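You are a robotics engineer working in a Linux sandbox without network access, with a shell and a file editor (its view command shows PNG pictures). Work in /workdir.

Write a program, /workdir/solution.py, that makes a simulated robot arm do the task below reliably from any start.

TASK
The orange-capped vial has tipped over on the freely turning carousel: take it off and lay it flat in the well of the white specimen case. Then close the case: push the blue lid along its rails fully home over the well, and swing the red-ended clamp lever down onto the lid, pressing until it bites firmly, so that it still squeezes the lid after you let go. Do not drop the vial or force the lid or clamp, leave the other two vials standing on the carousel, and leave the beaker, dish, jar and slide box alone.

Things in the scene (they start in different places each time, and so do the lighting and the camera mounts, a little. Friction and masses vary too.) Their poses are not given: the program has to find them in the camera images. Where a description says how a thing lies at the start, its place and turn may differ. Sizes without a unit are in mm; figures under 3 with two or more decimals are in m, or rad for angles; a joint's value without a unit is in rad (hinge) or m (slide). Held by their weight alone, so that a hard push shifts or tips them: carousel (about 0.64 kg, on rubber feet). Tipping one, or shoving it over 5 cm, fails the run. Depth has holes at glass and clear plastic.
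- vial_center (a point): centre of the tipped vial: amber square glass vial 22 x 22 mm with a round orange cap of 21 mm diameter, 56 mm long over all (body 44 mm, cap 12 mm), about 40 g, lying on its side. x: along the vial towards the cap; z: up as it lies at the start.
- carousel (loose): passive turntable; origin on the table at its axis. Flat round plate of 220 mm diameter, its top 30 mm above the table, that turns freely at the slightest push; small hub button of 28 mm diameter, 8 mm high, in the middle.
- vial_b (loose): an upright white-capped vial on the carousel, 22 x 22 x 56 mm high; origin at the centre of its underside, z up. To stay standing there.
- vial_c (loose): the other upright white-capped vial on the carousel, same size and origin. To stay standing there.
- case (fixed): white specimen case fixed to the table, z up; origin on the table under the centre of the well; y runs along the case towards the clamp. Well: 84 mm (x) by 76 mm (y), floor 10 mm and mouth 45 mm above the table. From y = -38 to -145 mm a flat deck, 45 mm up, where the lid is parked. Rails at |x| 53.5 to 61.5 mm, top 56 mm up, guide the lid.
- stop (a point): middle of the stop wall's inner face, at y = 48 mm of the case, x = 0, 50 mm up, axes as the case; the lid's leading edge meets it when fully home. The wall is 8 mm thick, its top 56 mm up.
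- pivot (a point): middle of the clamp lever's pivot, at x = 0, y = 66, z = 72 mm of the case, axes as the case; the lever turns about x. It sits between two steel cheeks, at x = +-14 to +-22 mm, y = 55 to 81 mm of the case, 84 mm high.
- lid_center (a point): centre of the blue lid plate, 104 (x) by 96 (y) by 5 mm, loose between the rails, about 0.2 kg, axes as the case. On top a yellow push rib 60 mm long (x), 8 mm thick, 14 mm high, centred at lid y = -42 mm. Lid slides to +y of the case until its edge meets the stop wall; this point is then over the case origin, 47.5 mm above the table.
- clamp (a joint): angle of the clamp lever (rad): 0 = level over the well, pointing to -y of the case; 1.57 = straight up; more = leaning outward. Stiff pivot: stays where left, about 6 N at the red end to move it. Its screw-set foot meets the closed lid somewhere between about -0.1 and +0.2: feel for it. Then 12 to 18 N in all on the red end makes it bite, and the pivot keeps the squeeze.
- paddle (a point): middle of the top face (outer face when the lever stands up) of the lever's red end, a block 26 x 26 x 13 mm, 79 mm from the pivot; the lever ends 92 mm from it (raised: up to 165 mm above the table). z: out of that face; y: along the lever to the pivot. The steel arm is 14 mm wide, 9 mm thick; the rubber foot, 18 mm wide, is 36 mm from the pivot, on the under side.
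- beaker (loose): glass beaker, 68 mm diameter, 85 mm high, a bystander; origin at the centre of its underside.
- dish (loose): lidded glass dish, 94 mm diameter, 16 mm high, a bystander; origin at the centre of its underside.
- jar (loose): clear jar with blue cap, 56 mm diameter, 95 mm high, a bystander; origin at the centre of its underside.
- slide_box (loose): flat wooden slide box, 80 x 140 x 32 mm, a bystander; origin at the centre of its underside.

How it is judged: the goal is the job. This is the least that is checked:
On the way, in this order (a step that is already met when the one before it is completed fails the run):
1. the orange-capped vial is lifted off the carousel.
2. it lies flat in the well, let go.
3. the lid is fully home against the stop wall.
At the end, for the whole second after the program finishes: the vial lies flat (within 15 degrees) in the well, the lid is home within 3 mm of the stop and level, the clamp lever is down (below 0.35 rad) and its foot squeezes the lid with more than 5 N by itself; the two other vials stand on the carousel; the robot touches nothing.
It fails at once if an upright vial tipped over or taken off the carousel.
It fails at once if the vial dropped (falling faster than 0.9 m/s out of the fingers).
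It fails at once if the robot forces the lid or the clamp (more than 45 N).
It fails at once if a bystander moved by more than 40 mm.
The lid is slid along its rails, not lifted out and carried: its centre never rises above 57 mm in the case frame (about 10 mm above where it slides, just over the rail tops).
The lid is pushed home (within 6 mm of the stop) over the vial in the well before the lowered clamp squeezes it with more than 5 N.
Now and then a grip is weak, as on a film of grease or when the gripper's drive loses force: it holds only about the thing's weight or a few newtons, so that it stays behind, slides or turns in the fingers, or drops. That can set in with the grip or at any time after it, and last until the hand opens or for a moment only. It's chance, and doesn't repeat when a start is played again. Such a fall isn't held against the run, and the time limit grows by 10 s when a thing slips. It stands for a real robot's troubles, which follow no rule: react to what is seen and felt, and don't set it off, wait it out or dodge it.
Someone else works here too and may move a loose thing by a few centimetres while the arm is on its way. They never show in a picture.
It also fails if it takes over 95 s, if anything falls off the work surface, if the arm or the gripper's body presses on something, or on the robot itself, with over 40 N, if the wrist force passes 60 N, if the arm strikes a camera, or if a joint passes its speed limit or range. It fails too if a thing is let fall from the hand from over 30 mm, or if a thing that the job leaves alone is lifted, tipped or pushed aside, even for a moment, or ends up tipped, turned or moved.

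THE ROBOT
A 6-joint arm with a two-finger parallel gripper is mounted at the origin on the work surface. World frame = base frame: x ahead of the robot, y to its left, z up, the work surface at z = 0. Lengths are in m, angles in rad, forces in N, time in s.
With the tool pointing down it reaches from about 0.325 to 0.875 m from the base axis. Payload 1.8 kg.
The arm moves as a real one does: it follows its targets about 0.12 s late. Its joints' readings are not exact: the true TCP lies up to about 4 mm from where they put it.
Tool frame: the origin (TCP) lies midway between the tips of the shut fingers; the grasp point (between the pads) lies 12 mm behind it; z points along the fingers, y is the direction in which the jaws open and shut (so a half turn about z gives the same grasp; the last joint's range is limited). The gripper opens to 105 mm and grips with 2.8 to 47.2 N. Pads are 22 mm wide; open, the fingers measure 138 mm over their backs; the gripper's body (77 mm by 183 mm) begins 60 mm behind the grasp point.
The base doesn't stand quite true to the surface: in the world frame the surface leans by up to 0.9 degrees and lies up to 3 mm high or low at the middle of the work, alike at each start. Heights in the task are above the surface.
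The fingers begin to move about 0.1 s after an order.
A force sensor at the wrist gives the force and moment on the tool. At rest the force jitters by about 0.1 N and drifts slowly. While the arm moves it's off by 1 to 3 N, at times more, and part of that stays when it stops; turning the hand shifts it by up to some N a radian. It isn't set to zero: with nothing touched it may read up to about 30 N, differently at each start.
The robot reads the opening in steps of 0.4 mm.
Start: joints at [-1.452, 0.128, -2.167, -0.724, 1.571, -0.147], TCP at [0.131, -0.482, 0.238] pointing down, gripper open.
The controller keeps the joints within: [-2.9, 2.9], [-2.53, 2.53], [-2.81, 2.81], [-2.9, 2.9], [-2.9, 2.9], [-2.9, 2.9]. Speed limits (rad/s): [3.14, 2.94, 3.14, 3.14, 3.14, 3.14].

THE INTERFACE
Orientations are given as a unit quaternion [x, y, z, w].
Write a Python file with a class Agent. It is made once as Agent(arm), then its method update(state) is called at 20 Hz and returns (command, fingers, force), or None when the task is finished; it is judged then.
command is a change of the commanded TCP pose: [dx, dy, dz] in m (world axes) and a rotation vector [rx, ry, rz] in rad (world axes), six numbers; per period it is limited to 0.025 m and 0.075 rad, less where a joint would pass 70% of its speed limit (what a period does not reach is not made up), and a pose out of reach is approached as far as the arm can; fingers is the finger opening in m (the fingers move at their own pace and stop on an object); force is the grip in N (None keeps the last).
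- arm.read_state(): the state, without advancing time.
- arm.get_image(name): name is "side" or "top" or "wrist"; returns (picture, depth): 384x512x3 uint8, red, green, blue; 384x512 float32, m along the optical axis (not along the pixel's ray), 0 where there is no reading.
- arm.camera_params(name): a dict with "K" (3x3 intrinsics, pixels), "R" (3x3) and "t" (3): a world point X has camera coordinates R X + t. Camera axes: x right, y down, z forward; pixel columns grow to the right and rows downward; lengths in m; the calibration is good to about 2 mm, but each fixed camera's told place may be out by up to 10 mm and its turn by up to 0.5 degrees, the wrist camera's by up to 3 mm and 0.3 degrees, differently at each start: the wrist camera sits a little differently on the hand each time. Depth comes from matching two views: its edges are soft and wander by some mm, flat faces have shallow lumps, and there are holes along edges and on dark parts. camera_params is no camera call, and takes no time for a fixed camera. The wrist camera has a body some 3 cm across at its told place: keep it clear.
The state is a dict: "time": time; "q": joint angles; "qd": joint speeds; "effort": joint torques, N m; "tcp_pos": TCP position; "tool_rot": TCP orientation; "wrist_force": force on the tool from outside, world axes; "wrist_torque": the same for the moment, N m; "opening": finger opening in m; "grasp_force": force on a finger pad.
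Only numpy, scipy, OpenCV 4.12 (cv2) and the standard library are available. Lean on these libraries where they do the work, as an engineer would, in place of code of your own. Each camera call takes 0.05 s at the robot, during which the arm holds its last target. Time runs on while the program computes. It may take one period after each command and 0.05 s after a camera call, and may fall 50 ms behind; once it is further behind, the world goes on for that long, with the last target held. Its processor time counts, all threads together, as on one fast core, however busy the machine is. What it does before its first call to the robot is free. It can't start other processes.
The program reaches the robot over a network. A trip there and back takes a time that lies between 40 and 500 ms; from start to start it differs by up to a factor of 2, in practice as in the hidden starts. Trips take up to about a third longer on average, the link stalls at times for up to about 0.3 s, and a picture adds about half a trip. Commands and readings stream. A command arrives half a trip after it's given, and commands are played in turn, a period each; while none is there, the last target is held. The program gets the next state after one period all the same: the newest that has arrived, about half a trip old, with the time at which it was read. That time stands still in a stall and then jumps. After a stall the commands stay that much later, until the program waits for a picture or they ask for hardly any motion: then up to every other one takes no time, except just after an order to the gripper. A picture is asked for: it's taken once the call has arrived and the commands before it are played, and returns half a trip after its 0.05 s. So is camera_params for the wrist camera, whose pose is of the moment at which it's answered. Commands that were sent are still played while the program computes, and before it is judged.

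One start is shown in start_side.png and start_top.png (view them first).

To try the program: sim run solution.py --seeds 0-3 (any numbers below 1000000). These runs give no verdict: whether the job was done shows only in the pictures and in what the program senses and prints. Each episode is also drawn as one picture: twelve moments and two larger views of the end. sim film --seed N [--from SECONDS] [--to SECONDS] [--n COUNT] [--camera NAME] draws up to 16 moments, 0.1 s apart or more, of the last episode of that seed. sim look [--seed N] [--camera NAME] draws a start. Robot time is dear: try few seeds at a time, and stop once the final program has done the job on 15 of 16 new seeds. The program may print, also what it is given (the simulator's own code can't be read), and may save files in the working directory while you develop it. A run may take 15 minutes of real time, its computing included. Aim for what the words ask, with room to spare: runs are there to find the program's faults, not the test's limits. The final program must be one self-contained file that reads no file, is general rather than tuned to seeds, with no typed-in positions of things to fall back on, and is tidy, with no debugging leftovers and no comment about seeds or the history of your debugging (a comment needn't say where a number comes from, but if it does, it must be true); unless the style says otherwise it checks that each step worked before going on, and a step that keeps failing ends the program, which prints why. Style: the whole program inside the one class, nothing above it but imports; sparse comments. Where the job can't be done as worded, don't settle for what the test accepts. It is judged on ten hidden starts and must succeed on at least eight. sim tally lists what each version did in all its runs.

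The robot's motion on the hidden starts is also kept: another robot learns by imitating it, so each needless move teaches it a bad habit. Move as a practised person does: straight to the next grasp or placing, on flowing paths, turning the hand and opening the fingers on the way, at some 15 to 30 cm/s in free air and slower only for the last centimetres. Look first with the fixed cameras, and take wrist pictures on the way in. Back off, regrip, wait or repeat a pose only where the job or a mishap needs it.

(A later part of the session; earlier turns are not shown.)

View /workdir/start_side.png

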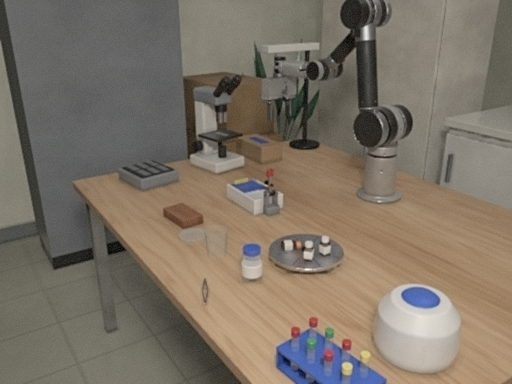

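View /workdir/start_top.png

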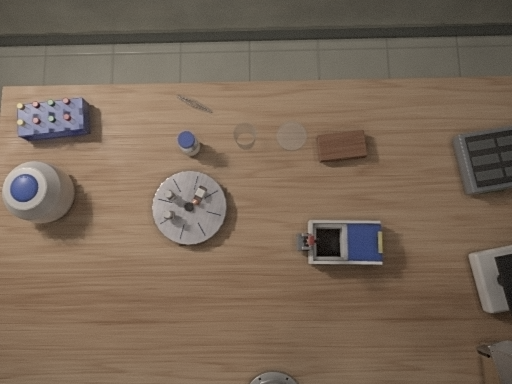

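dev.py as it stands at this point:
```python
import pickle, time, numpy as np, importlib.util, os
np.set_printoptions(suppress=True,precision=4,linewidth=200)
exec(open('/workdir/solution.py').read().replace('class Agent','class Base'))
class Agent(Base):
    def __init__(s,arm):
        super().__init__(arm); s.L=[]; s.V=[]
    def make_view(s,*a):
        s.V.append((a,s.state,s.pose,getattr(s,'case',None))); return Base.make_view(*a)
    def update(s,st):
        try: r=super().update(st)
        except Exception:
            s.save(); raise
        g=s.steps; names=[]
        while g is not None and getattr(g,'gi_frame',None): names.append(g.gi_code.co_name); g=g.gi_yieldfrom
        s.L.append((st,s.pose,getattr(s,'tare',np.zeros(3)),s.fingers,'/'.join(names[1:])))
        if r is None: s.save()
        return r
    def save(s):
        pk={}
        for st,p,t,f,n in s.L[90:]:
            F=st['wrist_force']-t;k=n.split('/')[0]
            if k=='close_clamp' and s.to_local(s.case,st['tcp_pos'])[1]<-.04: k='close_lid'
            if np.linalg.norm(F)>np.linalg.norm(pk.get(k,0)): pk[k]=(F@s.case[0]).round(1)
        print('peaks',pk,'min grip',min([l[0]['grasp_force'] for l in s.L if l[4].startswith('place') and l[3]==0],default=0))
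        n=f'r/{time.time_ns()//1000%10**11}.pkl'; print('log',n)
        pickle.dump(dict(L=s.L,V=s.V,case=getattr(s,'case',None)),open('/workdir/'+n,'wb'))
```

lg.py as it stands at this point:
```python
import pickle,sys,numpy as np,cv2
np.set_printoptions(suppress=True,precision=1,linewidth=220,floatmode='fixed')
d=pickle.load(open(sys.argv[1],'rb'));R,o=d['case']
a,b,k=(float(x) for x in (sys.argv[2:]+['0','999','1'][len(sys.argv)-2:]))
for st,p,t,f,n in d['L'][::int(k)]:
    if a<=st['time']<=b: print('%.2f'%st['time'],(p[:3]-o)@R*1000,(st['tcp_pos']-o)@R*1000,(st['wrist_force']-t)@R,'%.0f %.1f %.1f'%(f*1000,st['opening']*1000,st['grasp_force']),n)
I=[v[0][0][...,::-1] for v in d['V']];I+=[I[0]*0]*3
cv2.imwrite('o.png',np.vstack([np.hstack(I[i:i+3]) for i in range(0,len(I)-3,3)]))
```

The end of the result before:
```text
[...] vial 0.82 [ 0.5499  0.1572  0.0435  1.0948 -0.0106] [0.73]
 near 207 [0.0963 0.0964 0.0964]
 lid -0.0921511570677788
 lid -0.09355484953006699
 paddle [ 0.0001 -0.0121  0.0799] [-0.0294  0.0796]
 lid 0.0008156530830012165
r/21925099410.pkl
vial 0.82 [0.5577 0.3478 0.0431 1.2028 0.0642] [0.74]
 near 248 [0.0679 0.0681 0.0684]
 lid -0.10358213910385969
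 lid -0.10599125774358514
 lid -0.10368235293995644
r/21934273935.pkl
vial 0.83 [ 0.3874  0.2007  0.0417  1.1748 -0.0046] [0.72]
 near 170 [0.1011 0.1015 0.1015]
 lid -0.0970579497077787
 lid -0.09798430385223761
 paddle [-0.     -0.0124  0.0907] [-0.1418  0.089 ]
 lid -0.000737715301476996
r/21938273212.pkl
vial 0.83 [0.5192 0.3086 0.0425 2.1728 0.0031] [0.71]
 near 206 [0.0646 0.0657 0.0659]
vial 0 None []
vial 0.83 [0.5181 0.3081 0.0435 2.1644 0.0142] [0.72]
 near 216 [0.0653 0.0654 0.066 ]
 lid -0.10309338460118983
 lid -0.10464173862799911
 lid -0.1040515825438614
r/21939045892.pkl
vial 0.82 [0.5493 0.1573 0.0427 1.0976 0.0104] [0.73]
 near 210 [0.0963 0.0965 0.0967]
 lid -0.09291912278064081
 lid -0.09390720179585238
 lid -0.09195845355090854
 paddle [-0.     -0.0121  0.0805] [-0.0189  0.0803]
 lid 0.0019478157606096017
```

```bash
cd /workdir; sim run dev.py --seeds 3-8 | grep -v "^    vial 0.[78]" | cut -c1-260
```

```text
seed 3: ran (28.49 s, 0.08 s of it while the program computed)
  peaks (forces smoothed over 0.04 s; joint_speed as a share of its limit): {'wrist_N': 16.94, 'joint_speed': 0.26}
  printed:
    grasp [ 0.524  0.3    0.044 -0.953  0.17   0.   ] gap 0.0162
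    grasp [ 0.52   0.307  0.039 -0.969  0.17   0.   ] gap 0.0117
    free []
    grip 0.021948 19.989872574806213 [-0.0001 -0.0004  0.0004  0.0002 -0.002  -0.001 ]
    case [-0.001   0.0101 -0.0004] 46 8e-05
    lid at -0.10403179432991069
    in hand 0.84 [-0.0029 -0.     -0.0032] [-0.0021  0.0003 -0.0004] -0.006323089509600533
    well 0.0009831358669858258 -0.0025824000629961234 0.020888417914567355
    lid True -0.00011439233350757361
    foot 6.30626853193785 [-0.001  -0.0028  0.0862]
    end 2.7755575615628914e-16 -0.001761183772209185 0.4088666666666659
    peaks {'pick': array([0.5, 0.6, 1.2]), 'place': array([1.3, 1.7, 1.4]), 'locate_vial': array([-0.3, -0. ,  1.2]), 'close_lid': array([ -1.7, -11. ,  -0.2]), 'close_clamp': array([-8.4,  1.9, 14.9]), '': array([-0. ,  0.4,  0.6])} min grip 2.513509579002857
    log r/22030165931.pkl
seed 4: ran (27.27 s, 0.08 s of it while the program computed)
  peaks (forces smoothed over 0.04 s; joint_speed as a share of its limit): {'wrist_N': 18.23, 'joint_speed': 0.32}
  printed:
    grasp [ 0.65   0.124  0.032 -2.539  0.17   0.   ] gap 0.0326
    grasp [ 0.65   0.125  0.035 -2.523  0.17   0.   ] gap 0.0351
    free []
    grip 0.021948 19.976567924022675 [-0.     -0.0006  0.0004 -0.0001 -0.0026 -0.0006]
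    case [0.0042 0.0006 0.0226] 46 0.00021
    lid at -0.10501821401445677
    in hand 0.81 [ 0.001   0.     -0.0039] [ 0.0006  0.0006 -0.0046] -0.01997063755330314
    well 0.0002087277791298792 -0.0019448921031084971 0.021256156141205924
    lid True -0.0014687925487243264
    foot 6.069324885995487 [ 0.0019 -0.0037  0.0868]
    end 2.7755575615628914e-16 -0.0025955074465815256 0.39780000000000015
    peaks {'pick': array([-0.3,  0.1, -0.9]), 'place': array([-1.2, -3.4, -2.2]), 'locate_vial': array([-0. , -0.1,  1.3]), 'close_lid': array([ -2.7, -11.9,   0.1]), 'close_clamp': array([-9.4, -0.5, 16. ]), '': array([-0.9, -0.3, -0.1])} min grip 19.97334659
    log r/22028109244.pkl
seed 5: ran (25.91 s, 0.09 s of it while the program computed)
  peaks (forces smoothed over 0.04 s; joint_speed as a share of its limit): {'wrist_N': 16.34, 'joint_speed': 0.29}
  printed:
    grasp [ 0.568  0.211  0.033 -0.008  0.17   0.   ] gap 0.0227
    grasp [ 0.567  0.212  0.037 -0.028  0.17   0.   ] gap 0.024
    free []
    grip 0.021948 19.980493783950806 [-0.0001 -0.0002  0.0005  0.0007 -0.0017 -0.0004]
    case [-0.0014 -0.0006  0.0067] 48 0.00012
    lid at -0.10487147845039488
    in hand 0.65 [-0.0025 -0.     -0.0032] [-0.0029  0.0009 -0.003 ] -0.01461133491227358
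    well 0.0004141597720824104 -0.00166532895395986 0.021456439813659012
    lid True -0.0028222827032788195
    foot 6.588536926016556 [ 0.0018 -0.0019  0.0943]
    end 0.16000000000000042 -0.00018005894702922964 0.4199999999999993
    peaks {'pick': array([0.7, 1.4, 0.4]), 'place': array([3. , 3.6, 0.2]), 'locate_vial': array([ 0.8, -0.6,  0.8]), 'close_lid': array([ -2.6, -13.2,   2.8]), 'close_clamp': array([-8.2,  0.1, 15. ]), '': array([-1. , -0.7,  1.2])} min grip 19.97626304626465
    log r/22027471329.pkl
seed 6: ran (28.78 s, 0.08 s of it while the program computed)
  peaks (forces smoothed over 0.04 s; joint_speed as a share of its limit): {'wrist_N': 25.81, 'joint_speed': 0.3}
  printed:
    grasp [ 0.397  0.183  0.04  -0.411  0.17   0.   ] gap 0.0341
    grasp [ 0.397  0.189  0.04  -0.408  0.17   0.   ] gap 0.0292
    free []
    grip 0.021948 19.355106353759766 [-0.0002 -0.0003  0.0004  0.0007 -0.0012 -0.0009]
    case [0.0007 0.0067 0.0019] 46 0.00011
    lid at -0.0988877799226599
    in hand 0.74 [ 0.0014 -0.     -0.0039] [ 0.0016  0.0001 -0.0048] 0.01542147869665161
    well 0.0005026925163037845 -0.002948660351308776 0.021206200305661588
    lid True -0.000787188192391812
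    foot 6.322988676999996 [-0.0006 -0.0032  0.0839]
    end 0.08000000000000035 -0.0005558739198321255 0.4199999999999993
    peaks {'pick': array([-0.8,  0.5, -0.1]), 'place': array([6.3, 0.8, 0.1]), 'locate_vial': array([-0.5,  0. ,  1.5]), 'close_lid': array([ -3.4, -12.1,   0.1]), 'close_clamp': array([-16.3,   5.6,  19.5]), '': array([ 0.3, -0.1, -0. ])} min grip 19.35510635
    log r/22031905659.pkl
seed 7: ran (24.58 s, 0.08 s of it while the program computed)
  peaks (forces smoothed over 0.04 s; joint_speed as a share of its limit): {'wrist_N': 25.92, 'joint_speed': 0.28}
  printed:
    grasp [ 0.525  0.082  0.035 -0.128  0.17   0.   ] gap 0.0366
    grasp [ 0.522  0.086  0.038 -0.138  0.17   0.   ] gap 0.0354
    free []
    grip 0.021948 19.991295039653778 [ 0.0001 -0.0007  0.0005 -0.0002 -0.0017 -0.0003]
    case [-0.001   0.0046 -0.0016] 66 0.00037
    lid at -0.09325485982548565
    in hand 0.71 [ 0.0012 -0.     -0.0037] [ 0.0011  0.0006 -0.0044] 0.0006853151246819515
    well 0.0017983009730335377 0.0002543969146997648 0.02106522264747104
    lid True -0.0005431018160725332
    foot 6.252565503842595 [-0.0001 -0.0026  0.0854]
    end 0.08000000000000035 0.0020760791370334625 0.3311333333333337
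    peaks {'pick': array([ 0.4, -0.7, -0.1]), 'place': array([ 0.9, -9.1,  7.1]), 'locate_vial': array([-0.1,  1.4, -0.4]), 'close_lid': array([ -2.8, -12.3,   0.1]), 'close_clamp': array([-17.5,   3.2,  19.3]), '': array([-0.1,  0.3,  0.7])} min grip 19.98790
    log r/22050281282.pkl
seed 8: ran (29.47 s, 0.07 s of it while the program computed)
  peaks (forces smoothed over 0.04 s; joint_speed as a share of its limit): {'wrist_N': 24.7, 'joint_speed': 0.25}
  printed:
    grasp [ 0.489  0.195  0.04  -0.644  0.17   0.   ] gap 0.0257
    grasp [ 0.485  0.201  0.039 -0.661  0.17   0.   ] gap 0.0227
    free []
    grip 0.021948 19.860837757587433 [-0.0001 -0.0005  0.0004  0.     -0.0016 -0.0011]
    case [-0.0026  0.0093  0.0016] 65 0.00025
    lid at -0.10544799578209485
    in hand 0.63 [-0.0028 -0.     -0.0032] [-0.0026  0.0011 -0.0032] 0.009244581574361366
    well 0.00019176817506477348 -0.002617282392538472 0.021145663718999255
    lid True -0.00037799149949855476
    foot 6.406287704420948 [-0.     -0.0036  0.0786]
    end -0.17999999999999988 -0.0009213814848107946 0.43106666666666626
    peaks {'pick': array([ 0.2, -0.7, -0.6]), 'place': array([-4.8,  1.7, -0.5]), 'locate_vial': array([0.2, 0.6, 2. ]), 'close_lid': array([ -2.8, -10.8,   0.4]), 'close_clamp': array([-16.8,   5.3,  18.3]), '': array([ 0.2, -0.3,  0.6])} min grip 19.85988289
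    log r/22056397891.pkl
seed 3 drawn, picture: /workdir/pics/film_31_3.png
seed 4 drawn, picture: /workdir/pics/film_31_4.png
seed 5 drawn, picture: /workdir/pics/film_31_5.png
seed 6 drawn, picture: /workdir/pics/film_31_6.png
seed 7 drawn, picture: /workdir/pics/film_31_7.png
seed 8 drawn, picture: /workdir/pics/film_31_8.png
6 run
```

```bash
cd /workdir; python3 lg.py r/22031905659.pkl 0 99 | awk '/place/' | awk 'NR%4==0' | head -16; echo;  python3 lg.py r/22030165931.pkl 5.8 12 3;echo; python3 lg.py r/22050281282.pkl 0 99 | awk '/place|locate/' | tail -62 | awk 'NR%2==0';  python3 lg.py r/22050281282.pkl 13 99 3
```

View /workdir/o.png

View /workdir/pics/film_31_7.png

```text
6.16 [-52.8 388.7  43.3] [-53.0 388.3  35.2] [0.1 0.3 0.2] 0 21.9 20.0 place/move
6.37 [-53.0 389.0  78.2] [-53.1 388.2  35.2] [0.2 0.2 0.5] 0 21.9 20.0 place/move
6.56 [-54.3 380.8 118.6] [-54.2 388.0  40.0] [-0.5 -0.2 -1.8] 0 21.9 20.0 place/move
6.76 [-58.9 345.8 130.2] [-59.3 386.8  69.2] [ 0.1  0.2 -2.1] 0 21.9 20.0 place/move
6.97 [-65.1 297.5 130.8] [-58.8 382.8 115.7] [-0.5  0.7  0.6] 0 21.9 20.0 place/move
7.16 [-71.3 249.0 131.3] [-57.4 353.6 132.9] [1.2 0.6 0.5] 0 21.9 20.0 place/move
7.36 [-77.5 200.4 131.9] [-66.7 305.2 130.2] [0.8 1.2 0.9] 0 21.9 20.0 place/move
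7.56 [-83.7 151.9 132.4] [-72.3 256.9 131.0] [ 1.0 -0.5 -1.5] 0 21.9 20.0 place/move
7.77 [-87.9 103.3 133.0] [-78.1 206.8 131.7] [2.3 0.9 0.1] 0 21.9 20.0 place/move
7.96 [-84.6  54.6 133.6] [-83.3 160.8 132.4] [ 3.2  0.4 -0.7] 0 21.9 20.0 place/move
8.17 [-76.9   7.8 134.1] [-89.3 111.3 133.2] [ 3.1  1.7 -0.4] 0 21.9 20.0 place/move
8.37 [-49.8 -14.9 132.8] [-85.3  62.3 136.1] [ 3.0  0.2 -0.0] 0 21.9 20.0 place/move
8.56 [-13.9 -15.5 130.5] [-78.4  17.0 136.1] [4.4 1.2 0.1] 0 21.9 20.0 place/move
8.77 [ -0.9 -15.2 129.6] [-53.3 -11.4 135.5] [ 4.3 -0.3  0.2] 0 21.9 20.0 place/move
8.96 [ -0.5 -15.1 129.6] [-21.7 -14.9 131.1] [ 5.6  0.5 -0.9] 0 21.9 20.0 place/look/hold
9.68 [ -0.5 -14.2 125.6] [ -0.8 -15.6 130.5] [-0.0  0.1  0.3] 0 21.9 20.0 place/move

5.87 [-16.7 521.8  33.9] [-15.7 522.0  52.2] [ 0.2  0.5 -0.2] 42 42.0 0.0 pick/move
6.02 [-16.7 521.8  33.6] [-15.7 521.9  45.8] [0.2 0.0 0.0] 0 42.0 0.0 pick/set_fingers
6.16 [-16.7 521.8  33.6] [-16.1 521.7  39.0] [ 0.2 -0.5  0.2] 0 42.0 0.0 pick/set_fingers
6.32 [-16.7 521.8  33.6] [-17.0 521.3  33.9] [ 0.2  0.1 -0.1] 0 41.7 0.0 pick/set_fingers
6.47 [-16.7 521.8  33.9] [-16.8 521.4  34.0] [0.5 0.1 0.5] 0 21.9 20.0 place/move
6.62 [-16.7 521.9  42.1] [-16.8 521.4  34.0] [0.2 0.1 0.3] 0 21.9 20.0 place/move
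6.78 [-16.8 522.2  65.7] [-16.8 521.4  34.0] [0.2 0.1 0.7] 0 21.9 11.2 place/move
6.92 [-17.2 521.5 101.4] [-16.8 521.4  34.3] [ 0.8 -0.0 -0.8] 0 21.9 2.5 place/move
7.07 [-19.4 509.3 126.3] [-18.4 521.0  44.7] [ 0.4 -0.4 -1.1] 0 21.9 20.0 place/move
7.22 [-24.6 479.1 134.3] [-19.3 521.2  73.5] [ 0.5 -0.1 -1.4] 0 21.9 20.0 place/move
7.32 [-31.4 438.9 134.9] [-21.6 520.8  96.7] [-0.2 -0.3 -0.2] 0 21.9 20.0 place/move
7.52 [-38.3 398.3 135.5] [-21.5 507.0 133.1] [ 1.3 -0.2 -0.6] 0 21.9 20.0 place/move
7.67 [-45.2 357.6 136.0] [-26.3 483.6 134.5] [ 0.2  0.2 -0.0] 0 21.9 20.0 place/move
7.83 [-52.1 316.9 136.5] [-34.8 444.6 131.6] [-0.2 -1.2  0.1] 0 21.9 20.0 place/move
7.97 [-59.0 276.3 137.0] [-41.0 404.1 133.3] [-0.3  0.5 -0.2] 0 21.9 20.0 place/move
8.12 [-65.9 235.6 137.5] [-47.2 365.8 133.9] [ 0.9 -0.7  0.5] 0 21.9 20.0 place/move
8.28 [-72.8 194.9 138.1] [-54.2 323.1 134.5] [-0.5  1.1  0.3] 0 21.9 20.0 place/move
8.43 [-79.7 154.3 138.6] [-60.8 282.6 135.2] [ 0.5 -1.3 -0.0] 0 21.9 20.0 place/move
8.57 [-85.4 113.4 139.1] [-66.4 241.9 136.6] [ 1.5 -0.3 -0.1] 0 21.9 20.0 place/move
8.72 [-85.7  72.3 139.6] [-71.4 200.8 138.5] [ 1.6 -0.1 -1.2] 0 21.9 20.0 place/move
8.88 [-81.1  31.4 140.1] [-79.8 160.8 137.7] [ 0.3 -0.8 -0.4] 0 21.9 20.0 place/move
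9.03 [-72.0  -2.7 140.2] [-88.3 121.7 137.9] [ 1.8  0.3 -0.6] 0 21.9 20.0 place/move
9.17 [-48.7 -17.9 138.9] [-87.6  82.5 141.7] [1.5 0.1 1.0] 0 21.9 20.0 place/move
9.32 [-18.8 -19.0 136.9] [-83.1  39.6 141.8] [-0.2 -2.0 -0.3] 0 21.9 20.0 place/move
9.47 [ -2.5 -18.6 135.8] [-74.9   6.5 141.7] [ 0.2 -1.7  0.5] 0 21.9 20.0 place/move
9.62 [  0.4 -18.5 135.6] [-53.9 -15.1 140.9] [-0.2 -1.3  0.5] 0 21.9 20.0 place/move
9.77 [  0.6 -18.5 135.5] [-28.5 -21.3 138.2] [ 1.5 -0.4  0.3] 0 21.9 20.0 place/look/hold
9.92 [  0.6 -18.4 135.2] [-10.1 -20.5 135.6] [0.7 0.3 0.3] 0 21.9 20.0 place/move
10.57 [  0.5 -16.7 127.3] [  0.4 -19.0 136.5] [0.0 0.2 0.1] 0 21.9 20.0 place/move
10.72 [  0.3 -12.0 104.6] [  0.5 -19.0 136.5] [ 0.1 -0.0  0.1] 0 21.9 20.0 place/move
10.87 [ 0.1 -7.1 79.0] [  0.4 -18.5 134.5] [-0.2  0.2  0.1] 0 21.9 20.0 place/move
11.02 [ 0.0 -4.7 60.6] [  4.0 -18.2 125.2] [ 0.5 -0.2  1.5] 0 21.9 20.0 place/move
11.17 [ 0.0 -3.2 42.7] [  2.9 -12.5  98.8] [ 0.0  0.5 -0.5] 0 21.9 20.0 place/move
11.32 [ 0.0 -2.1 29.4] [ 2.1 -7.9 73.6] [-0.3  0.5 -0.3] 0 21.9 20.0 place/move
11.47 [ 0.0 -2.0 24.9] [ 2.4 -6.2 55.9] [-0.4  0.4  0.1] 0 21.9 20.0 place/move
11.62 [ 0.0 -2.0 21.9] [ 2.1 -4.6 39.4] [ 0.7  0.2 -0.0] 0 21.9 20.0 place/move
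11.77 [ 0.0 -2.0 21.4] [ 0.1 -2.7 27.4] [ 0.1  0.1 -0.3] 0 21.9 20.0 place/hold
11.92 [ 0.0 -2.0 21.4] [ 0.7 -3.0 25.3] [0.6 0.2 0.4] 32 21.9 20.0 place/set_fingers

8.27 [  0.5 -27.5 130.3] [-29.7 -19.9 131.8] [ 3.9 -2.5 -0.1] 0 21.9 20.0 place/move
8.38 [  0.6 -27.5 130.3] [-16.3 -23.5 130.2] [ 3.2 -2.7 -1.9] 0 21.9 20.0 place/look/hold
8.47 [  0.6 -27.5 130.3] [ -8.6 -24.9 129.6] [ 2.6 -2.0 -0.8] 0 21.9 20.0 place/look/hold
8.96 [  0.6 -26.9 129.0] [  0.2 -27.8 131.3] [ 0.2  0.1 -0.1] 0 21.9 20.0 place/move
9.05 [  0.5 -24.1 122.6] [  0.4 -27.9 131.2] [ 0.1  0.2 -0.1] 0 21.9 20.0 place/move
9.15 [  0.4 -18.5 109.8] [  0.6 -28.0 131.2] [ 0.2 -0.0 -0.1] 0 21.9 20.0 place/move
9.25 [  0.2 -11.0  92.5] [  1.2 -28.2 131.0] [-0.2 -0.4 -0.3] 0 21.9 20.0 place/move
9.36 [ 0.1 -5.1 76.6] [  4.7 -27.4 129.2] [ 0.2 -0.4  0.8] 0 21.9 20.0 place/move
9.46 [ 0.1 -2.1 64.1] [  6.4 -23.3 119.9] [-0.2 -0.9 -0.0] 0 21.9 20.0 place/move
9.56 [ 0.0 -0.5 52.2] [  6.0 -16.2 103.3] [0.5 0.9 0.9] 0 21.9 20.0 place/move
9.66 [ 0.0  0.5 40.3] [ 5.0 -9.2 84.9] [-0.2  1.0 -0.1] 0 21.9 20.0 place/move
9.76 [ 0.0  1.4 29.8] [ 4.3 -5.0 70.0] [ 0.3  0.0 -0.8] 0 21.9 20.0 place/move
9.86 [ 0.0  1.8 24.3] [ 4.7 -3.0 58.3] [0.4 0.8 0.2] 0 21.9 20.0 place/move
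9.95 [ 0.0  1.8 21.6] [ 5.0 -2.1 47.8] [ 0.5 -0.6  0.6] 0 21.9 20.0 place/move
10.06 [ 0.0  1.8 19.3] [ 4.5 -0.9 35.3] [ 0.1  0.1 -0.6] 0 21.9 20.0 place/move
10.16 [ 0.0  1.8 18.0] [ 2.9  0.1 26.7] [ 0.1 -0.5 -0.5] 0 21.9 20.0 place/move
10.26 [ 0.0  1.8 17.9] [ 1.9  0.6 23.3] [-0.2 -1.4  2.1] 0 21.9 20.0 place/hold
10.35 [ 0.0  1.8 17.9] [ 2.4  0.4 22.6] [-0.5 -3.1  3.8] 32 21.9 20.0 place/set_fingers
10.46 [ 0.0  1.8 17.9] [ 2.6  0.2 21.6] [-0.2 -6.4  8.6] 32 21.9 20.0 place/set_fingers
10.56 [ 0.0  1.8 17.9] [ 2.6  0.2 21.1] [ 0.9 -9.1  7.1] 32 21.9 20.0 place/set_fingers
10.66 [ 0.0  1.8 17.9] [ 2.6  0.2 21.1] [ 0.9 -9.1  6.5] 32 24.2 0.0 place/set_fingers
10.76 [ 0.0  1.7 19.4] [ 2.6  0.2 21.1] [ 0.9 -9.1  6.5] 32 30.9 0.0 place/move
10.85 [ 0.0  0.9 26.3] [ 2.6  0.2 21.1] [ 0.9 -8.9  6.5] 32 32.0 0.0 place/move
10.96 [ 0.0 -0.5 40.2] [ 2.6  0.2 21.1] [ 0.8 -9.0  6.6] 32 32.0 0.0 place/move
11.06 [ 0.0 -5.0 58.4] [ 2.6  0.2 21.1] [ 0.8 -9.1  6.5] 32 32.0 0.0 place/move
11.16 [  0.0 -16.2  74.1] [ 1.3  0.7 22.4] [ 1.6 -6.1 -1.6] 32 32.0 0.0 place/move
11.26 [  0.0 -29.1  84.3] [-0.7  1.7 31.2] [-0.5 -0.5  0.3] 32 32.0 0.0 place/move
11.36 [  0.0 -37.1  90.0] [-0.7  1.1 48.3] [0.3 1.0 0.4] 32 32.0 0.0 place/move
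11.37 [  0.0 -39.8  91.9] [-0.8  0.8 49.8] [-0.1  1.4 -0.4] 32 32.0 0.0 place/move
11.37 [  0.0 -40.0  92.0] [-0.8  0.8 49.8] [-0.1  1.4 -0.4] 32 32.0 0.0 locate_vial/look/hold
11.66 [  0.0 -40.0  92.0] [ -0.4 -23.0  83.0] [ 0.1 -0.1  1.0] 32 32.0 0.0 locate_vial/look/hold
13.10 [  -0.0 -165.7   65.7] [   0.8 -142.5   92.4] [ 0.3 -0.6  0.9] 0 0.4 0.0 close_lid/move
13.25 [   0.0 -160.0   56.6] [   0.5 -163.4   86.6] [ 0.1 -0.2  1.0] 0 0.4 0.0 close_lid/move
13.39 [  -0.0 -151.0   56.0] [  -0.6 -166.4   69.7] [-0.6 -0.7 -0.1] 0 0.4 0.0 close_lid/move
13.54 [  -0.0 -138.0   56.0] [   0.1 -166.7   58.0] [ 0.1 -1.3 -1.1] 0 0.4 0.0 close_lid/move
13.69 [  -0.0 -123.0   56.0] [  -1.1 -157.0   54.7] [-0.1 -0.8 -0.2] 0 0.4 0.0 close_lid/move
13.84 [   0.0 -108.0   56.0] [  -1.3 -142.4   53.7] [-0.4 -1.2 -1.3] 0 0.4 0.3 close_lid/move
14.00 [ -0.0 -93.0  56.0] [  -0.1 -125.6   56.1] [-0.3 -0.9 -0.9] 0 0.4 0.2 close_lid/move
14.14 [ -0.0 -78.0  56.0] [   0.2 -111.0   56.8] [-0.4 -0.6  0.2] 0 0.4 0.2 close_lid/move
14.30 [  0.0 -64.4  56.0] [  0.2 -95.3  56.8] [-0.5 -1.0 -0.7] 0 0.4 0.2 close_lid/move
14.45 [  0.0 -60.1  56.0] [  0.2 -80.9  56.9] [-0.3 -0.8 -1.5] 0 0.4 0.2 close_lid/move
14.60 [  0.0 -58.9  56.0] [  0.2 -66.9  56.9] [-0.2  0.2 -0.7] 0 0.4 0.2 close_lid/move
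14.74 [  0.0 -57.8  56.0] [  0.2 -60.7  57.0] [-0.3 -0.5 -0.4] 0 0.4 0.2 close_lid/move
14.90 [  0.0 -56.7  56.0] [  0.2 -59.7  56.9] [ 0.0 -0.7  0.1] 0 0.4 0.3 close_lid/move
15.05 [  0.0 -55.5  56.0] [  0.2 -58.8  56.9] [ 0.0 -1.0  0.6] 0 0.4 0.3 close_lid/move
15.20 [  0.0 -54.4  56.0] [  0.2 -57.6  56.8] [ 0.3 -2.1  0.9] 0 0.4 1.0 close_lid/move
15.35 [  0.0 -55.5  56.2] [  0.2 -57.4  57.1] [-1.2 -8.4 -0.5] 0 0.4 4.0 close_clamp/move
15.50 [ -0.0 -65.1  59.7] [  0.3 -57.3  57.6] [ -2.3 -10.6  -0.2] 0 0.4 5.2 close_clamp/move
15.65 [  0.0 -67.6  76.8] [  0.3 -57.3  57.7] [ -2.8 -12.0   0.0] 0 0.4 5.9 close_clamp/move
15.80 [  0.0 -57.2 104.6] [  0.3 -57.3  58.3] [-0.5 -6.2 -0.6] 0 0.4 3.1 close_clamp/move
15.95 [  0.0 -34.9 136.0] [ -2.3 -60.2  63.1] [-0.7 -0.8 -0.8] 0 0.4 0.0 close_clamp/move
16.10 [  0.0 -10.7 167.8] [ -1.7 -61.7  86.6] [-1.1 -1.1 -0.3] 0 0.4 0.0 close_clamp/move
16.24 [  0.0  20.8 187.1] [  2.6 -52.5 119.0] [ 0.4 -1.5 -0.5] 0 0.4 0.0 close_clamp/move
16.40 [ -0.0  58.8 190.0] [  2.9 -27.7 153.4] [-0.2 -0.6  0.2] 0 0.4 0.0 close_clamp/move
16.55 [ -0.0  84.2 187.2] [  3.4  -0.5 182.8] [1.5 0.6 0.6] 0 0.4 0.0 close_clamp/move
16.70 [ -0.0  91.2 171.0] [  4.2  35.1 196.2] [0.7 0.9 0.8] 0 0.4 0.0 close_clamp/move
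16.85 [ -0.0  88.8 153.9] [  3.3  69.3 195.2] [ 0.2  0.5 -0.0] 0 0.4 0.0 close_clamp/move
16.99 [  0.0  80.4 151.1] [  2.3  87.0 190.2] [-0.3  0.6  1.1] 0 0.4 0.0 close_clamp/move
17.15 [ -0.0  70.2 151.0] [  1.8  90.2 169.4] [-0.3 -0.0  0.6] 0 0.4 0.0 close_clamp/move
17.30 [ -0.0  57.7 149.1] [  0.4  89.1 154.6] [0.3 1.1 0.2] 0 0.4 0.0 close_clamp/move
17.45 [ -0.0  43.7 144.5] [  0.6  78.3 153.7] [ 0.1  0.2 -0.1] 0 0.4 0.0 close_clamp/move
17.59 [ -0.0  30.9 137.4] [  0.7  67.7 153.6] [-1.0  6.6  1.3] 0 0.4 3.2 close_clamp/move
17.75 [  0.0  19.6 128.1] [  0.2  53.2 150.8] [4.4 5.7 6.8] 0 0.4 3.3 close_clamp/move
17.90 [ -0.0  10.2 116.3] [ -0.6  39.4 144.8] [3.2 3.5 8.1] 0 0.4 3.4 close_clamp/move
18.05 [ -0.0   3.0 102.3] [ -1.2  26.9 136.2] [4.1 1.9 8.5] 0 0.4 3.3 close_clamp/move
18.20 [ 0.0  0.8 96.0] [ -1.2  15.9 126.0] [ 2.8 -0.1  8.5] 0 0.4 3.3 close_clamp/move
18.35 [ 0.0  0.6 95.3] [ -1.2   6.6 113.3] [ 1.0 -0.1  7.4] 0 0.4 3.2 close_clamp/move
18.50 [-0.0  0.4 94.7] [ -1.1   1.0 100.7] [ 1.4 -3.0  7.2] 0 0.4 3.1 close_clamp/move
18.65 [-0.0  0.3 94.1] [-1.1 -0.2 97.2] [-0.2 -2.0  6.5] 0 0.4 2.9 close_clamp/move
18.79 [-0.0  0.2 93.5] [-1.0 -0.2 97.2] [-1.7 -1.2  4.9] 0 0.4 2.1 close_clamp/move
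18.95 [-0.0  0.0 93.0] [-0.9 -0.3 96.5] [-3.0 -2.9  7.1] 0 0.4 3.0 close_clamp/move
19.10 [-0.0 -0.1 92.4] [-0.8 -0.4 95.9] [-2.6 -3.7  6.9] 0 0.4 3.0 close_clamp/move
19.24 [-0.0 -0.3 91.8] [-0.7 -0.4 95.4] [-3.3 -3.7  7.1] 0 0.4 3.0 close_clamp/move
19.39 [-0.0 -0.4 91.3] [-0.7 -0.6 94.8] [-2.6 -1.6  6.4] 0 0.4 3.0 close_clamp/move
19.54 [ 0.0 -0.5 90.7] [-0.7 -0.8 94.2] [-2.5 -0.7  6.1] 0 0.4 2.9 close_clamp/move
19.69 [ 0.0 -0.6 90.1] [-0.7 -0.9 93.6] [-3.0 -0.8  6.2] 0 0.4 2.9 close_clamp/move
19.85 [ 0.0 -0.8 89.5] [-0.7 -1.1 93.0] [-3.3 -0.7  6.1] 0 0.4 2.9 close_clamp/move
19.99 [-0.0 -0.9 89.0] [-0.7 -1.2 92.5] [-3.8 -0.7  6.2] 0 0.4 2.9 close_clamp/move
20.14 [-0.0 -1.0 88.4] [-0.6 -1.4 91.9] [-4.2 -0.5  6.3] 0 0.4 2.9 close_clamp/move
20.29 [-0.0 -1.1 87.8] [-0.6 -1.5 91.3] [-4.4 -0.6  6.2] 0 0.4 2.9 close_clamp/move
20.44 [-0.0 -1.2 87.2] [-0.6 -1.6 90.7] [-4.8 -0.8  6.1] 0 0.4 2.9 close_clamp/move
20.60 [-0.0 -1.3 86.6] [-0.6 -1.8 90.1] [-4.9 -0.8  6.4] 0 0.4 2.9 close_clamp/move
20.75 [-0.0 -1.4 86.1] [-0.5 -1.9 89.5] [-5.3 -0.6  6.3] 0 0.4 2.9 close_clamp/move
20.89 [-0.0 -1.5 85.5] [-0.5 -2.0 89.0] [-5.4 -0.4  6.2] 0 0.4 2.9 close_clamp/move
21.04 [ 0.0 -1.6 84.9] [-0.4 -2.1 88.4] [-5.5 -0.5  6.0] 0 0.4 2.9 close_clamp/move
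21.19 [-0.0 -1.6 84.3] [-0.4 -2.2 87.9] [-5.5 -0.4  6.2] 0 0.4 2.9 close_clamp/move
21.35 [-0.0 -1.7 83.7] [-0.3 -2.3 87.3] [-5.7 -0.1  6.1] 0 0.4 2.9 close_clamp/move
21.50 [-0.0 -1.8 83.1] [-0.2 -2.4 86.7] [-5.8 -0.1  6.2] 0 0.4 2.9 close_clamp/move
21.65 [ 0.0 -1.8 82.5] [-0.2 -2.5 86.2] [-5.4 -0.1  5.7] 0 0.4 2.9 close_clamp/move
21.79 [-0.0 -1.9 82.0] [-0.1 -2.6 85.7] [-6.4  0.1  7.0] 0 0.4 3.4 close_clamp/move
21.94 [-0.0 -1.9 81.8] [-0.0 -2.6 85.3] [-9.4  1.1 10.2] 0 0.4 5.1 close_clamp
22.10 [ 0.0 -1.9 82.1] [ 0.1 -2.7 84.9] [-13.3   2.2  15.0] 0 0.4 7.4 close_clamp/move
22.25 [ 0.0 -1.6 90.2] [ 0.2 -2.8 84.6] [-17.0   3.0  19.1] 0 0.4 9.6 close_clamp/move
22.39 [ -0.0  -0.7 111.7] [ 0.2 -2.8 84.6] [-17.5   3.1  19.3] 0 0.4 9.6 close_clamp/move
22.55 [ -0.0  -0.1 127.4] [-0.8 -2.3 85.6] [-0.2 -0.1 -0.2] 0 0.4 0.0 close_clamp/move
22.70 [  0.0   0.0 130.0] [-4.9 -0.5 99.2] [ 0.0  0.0 -1.1] 0 0.4 0.0 close_clamp/move
22.84 [  0.0   0.0 130.0] [ -2.7  -1.1 120.8] [0.1 0.6 1.8] 0 0.4 0.0 close_clamp/look/hold
```

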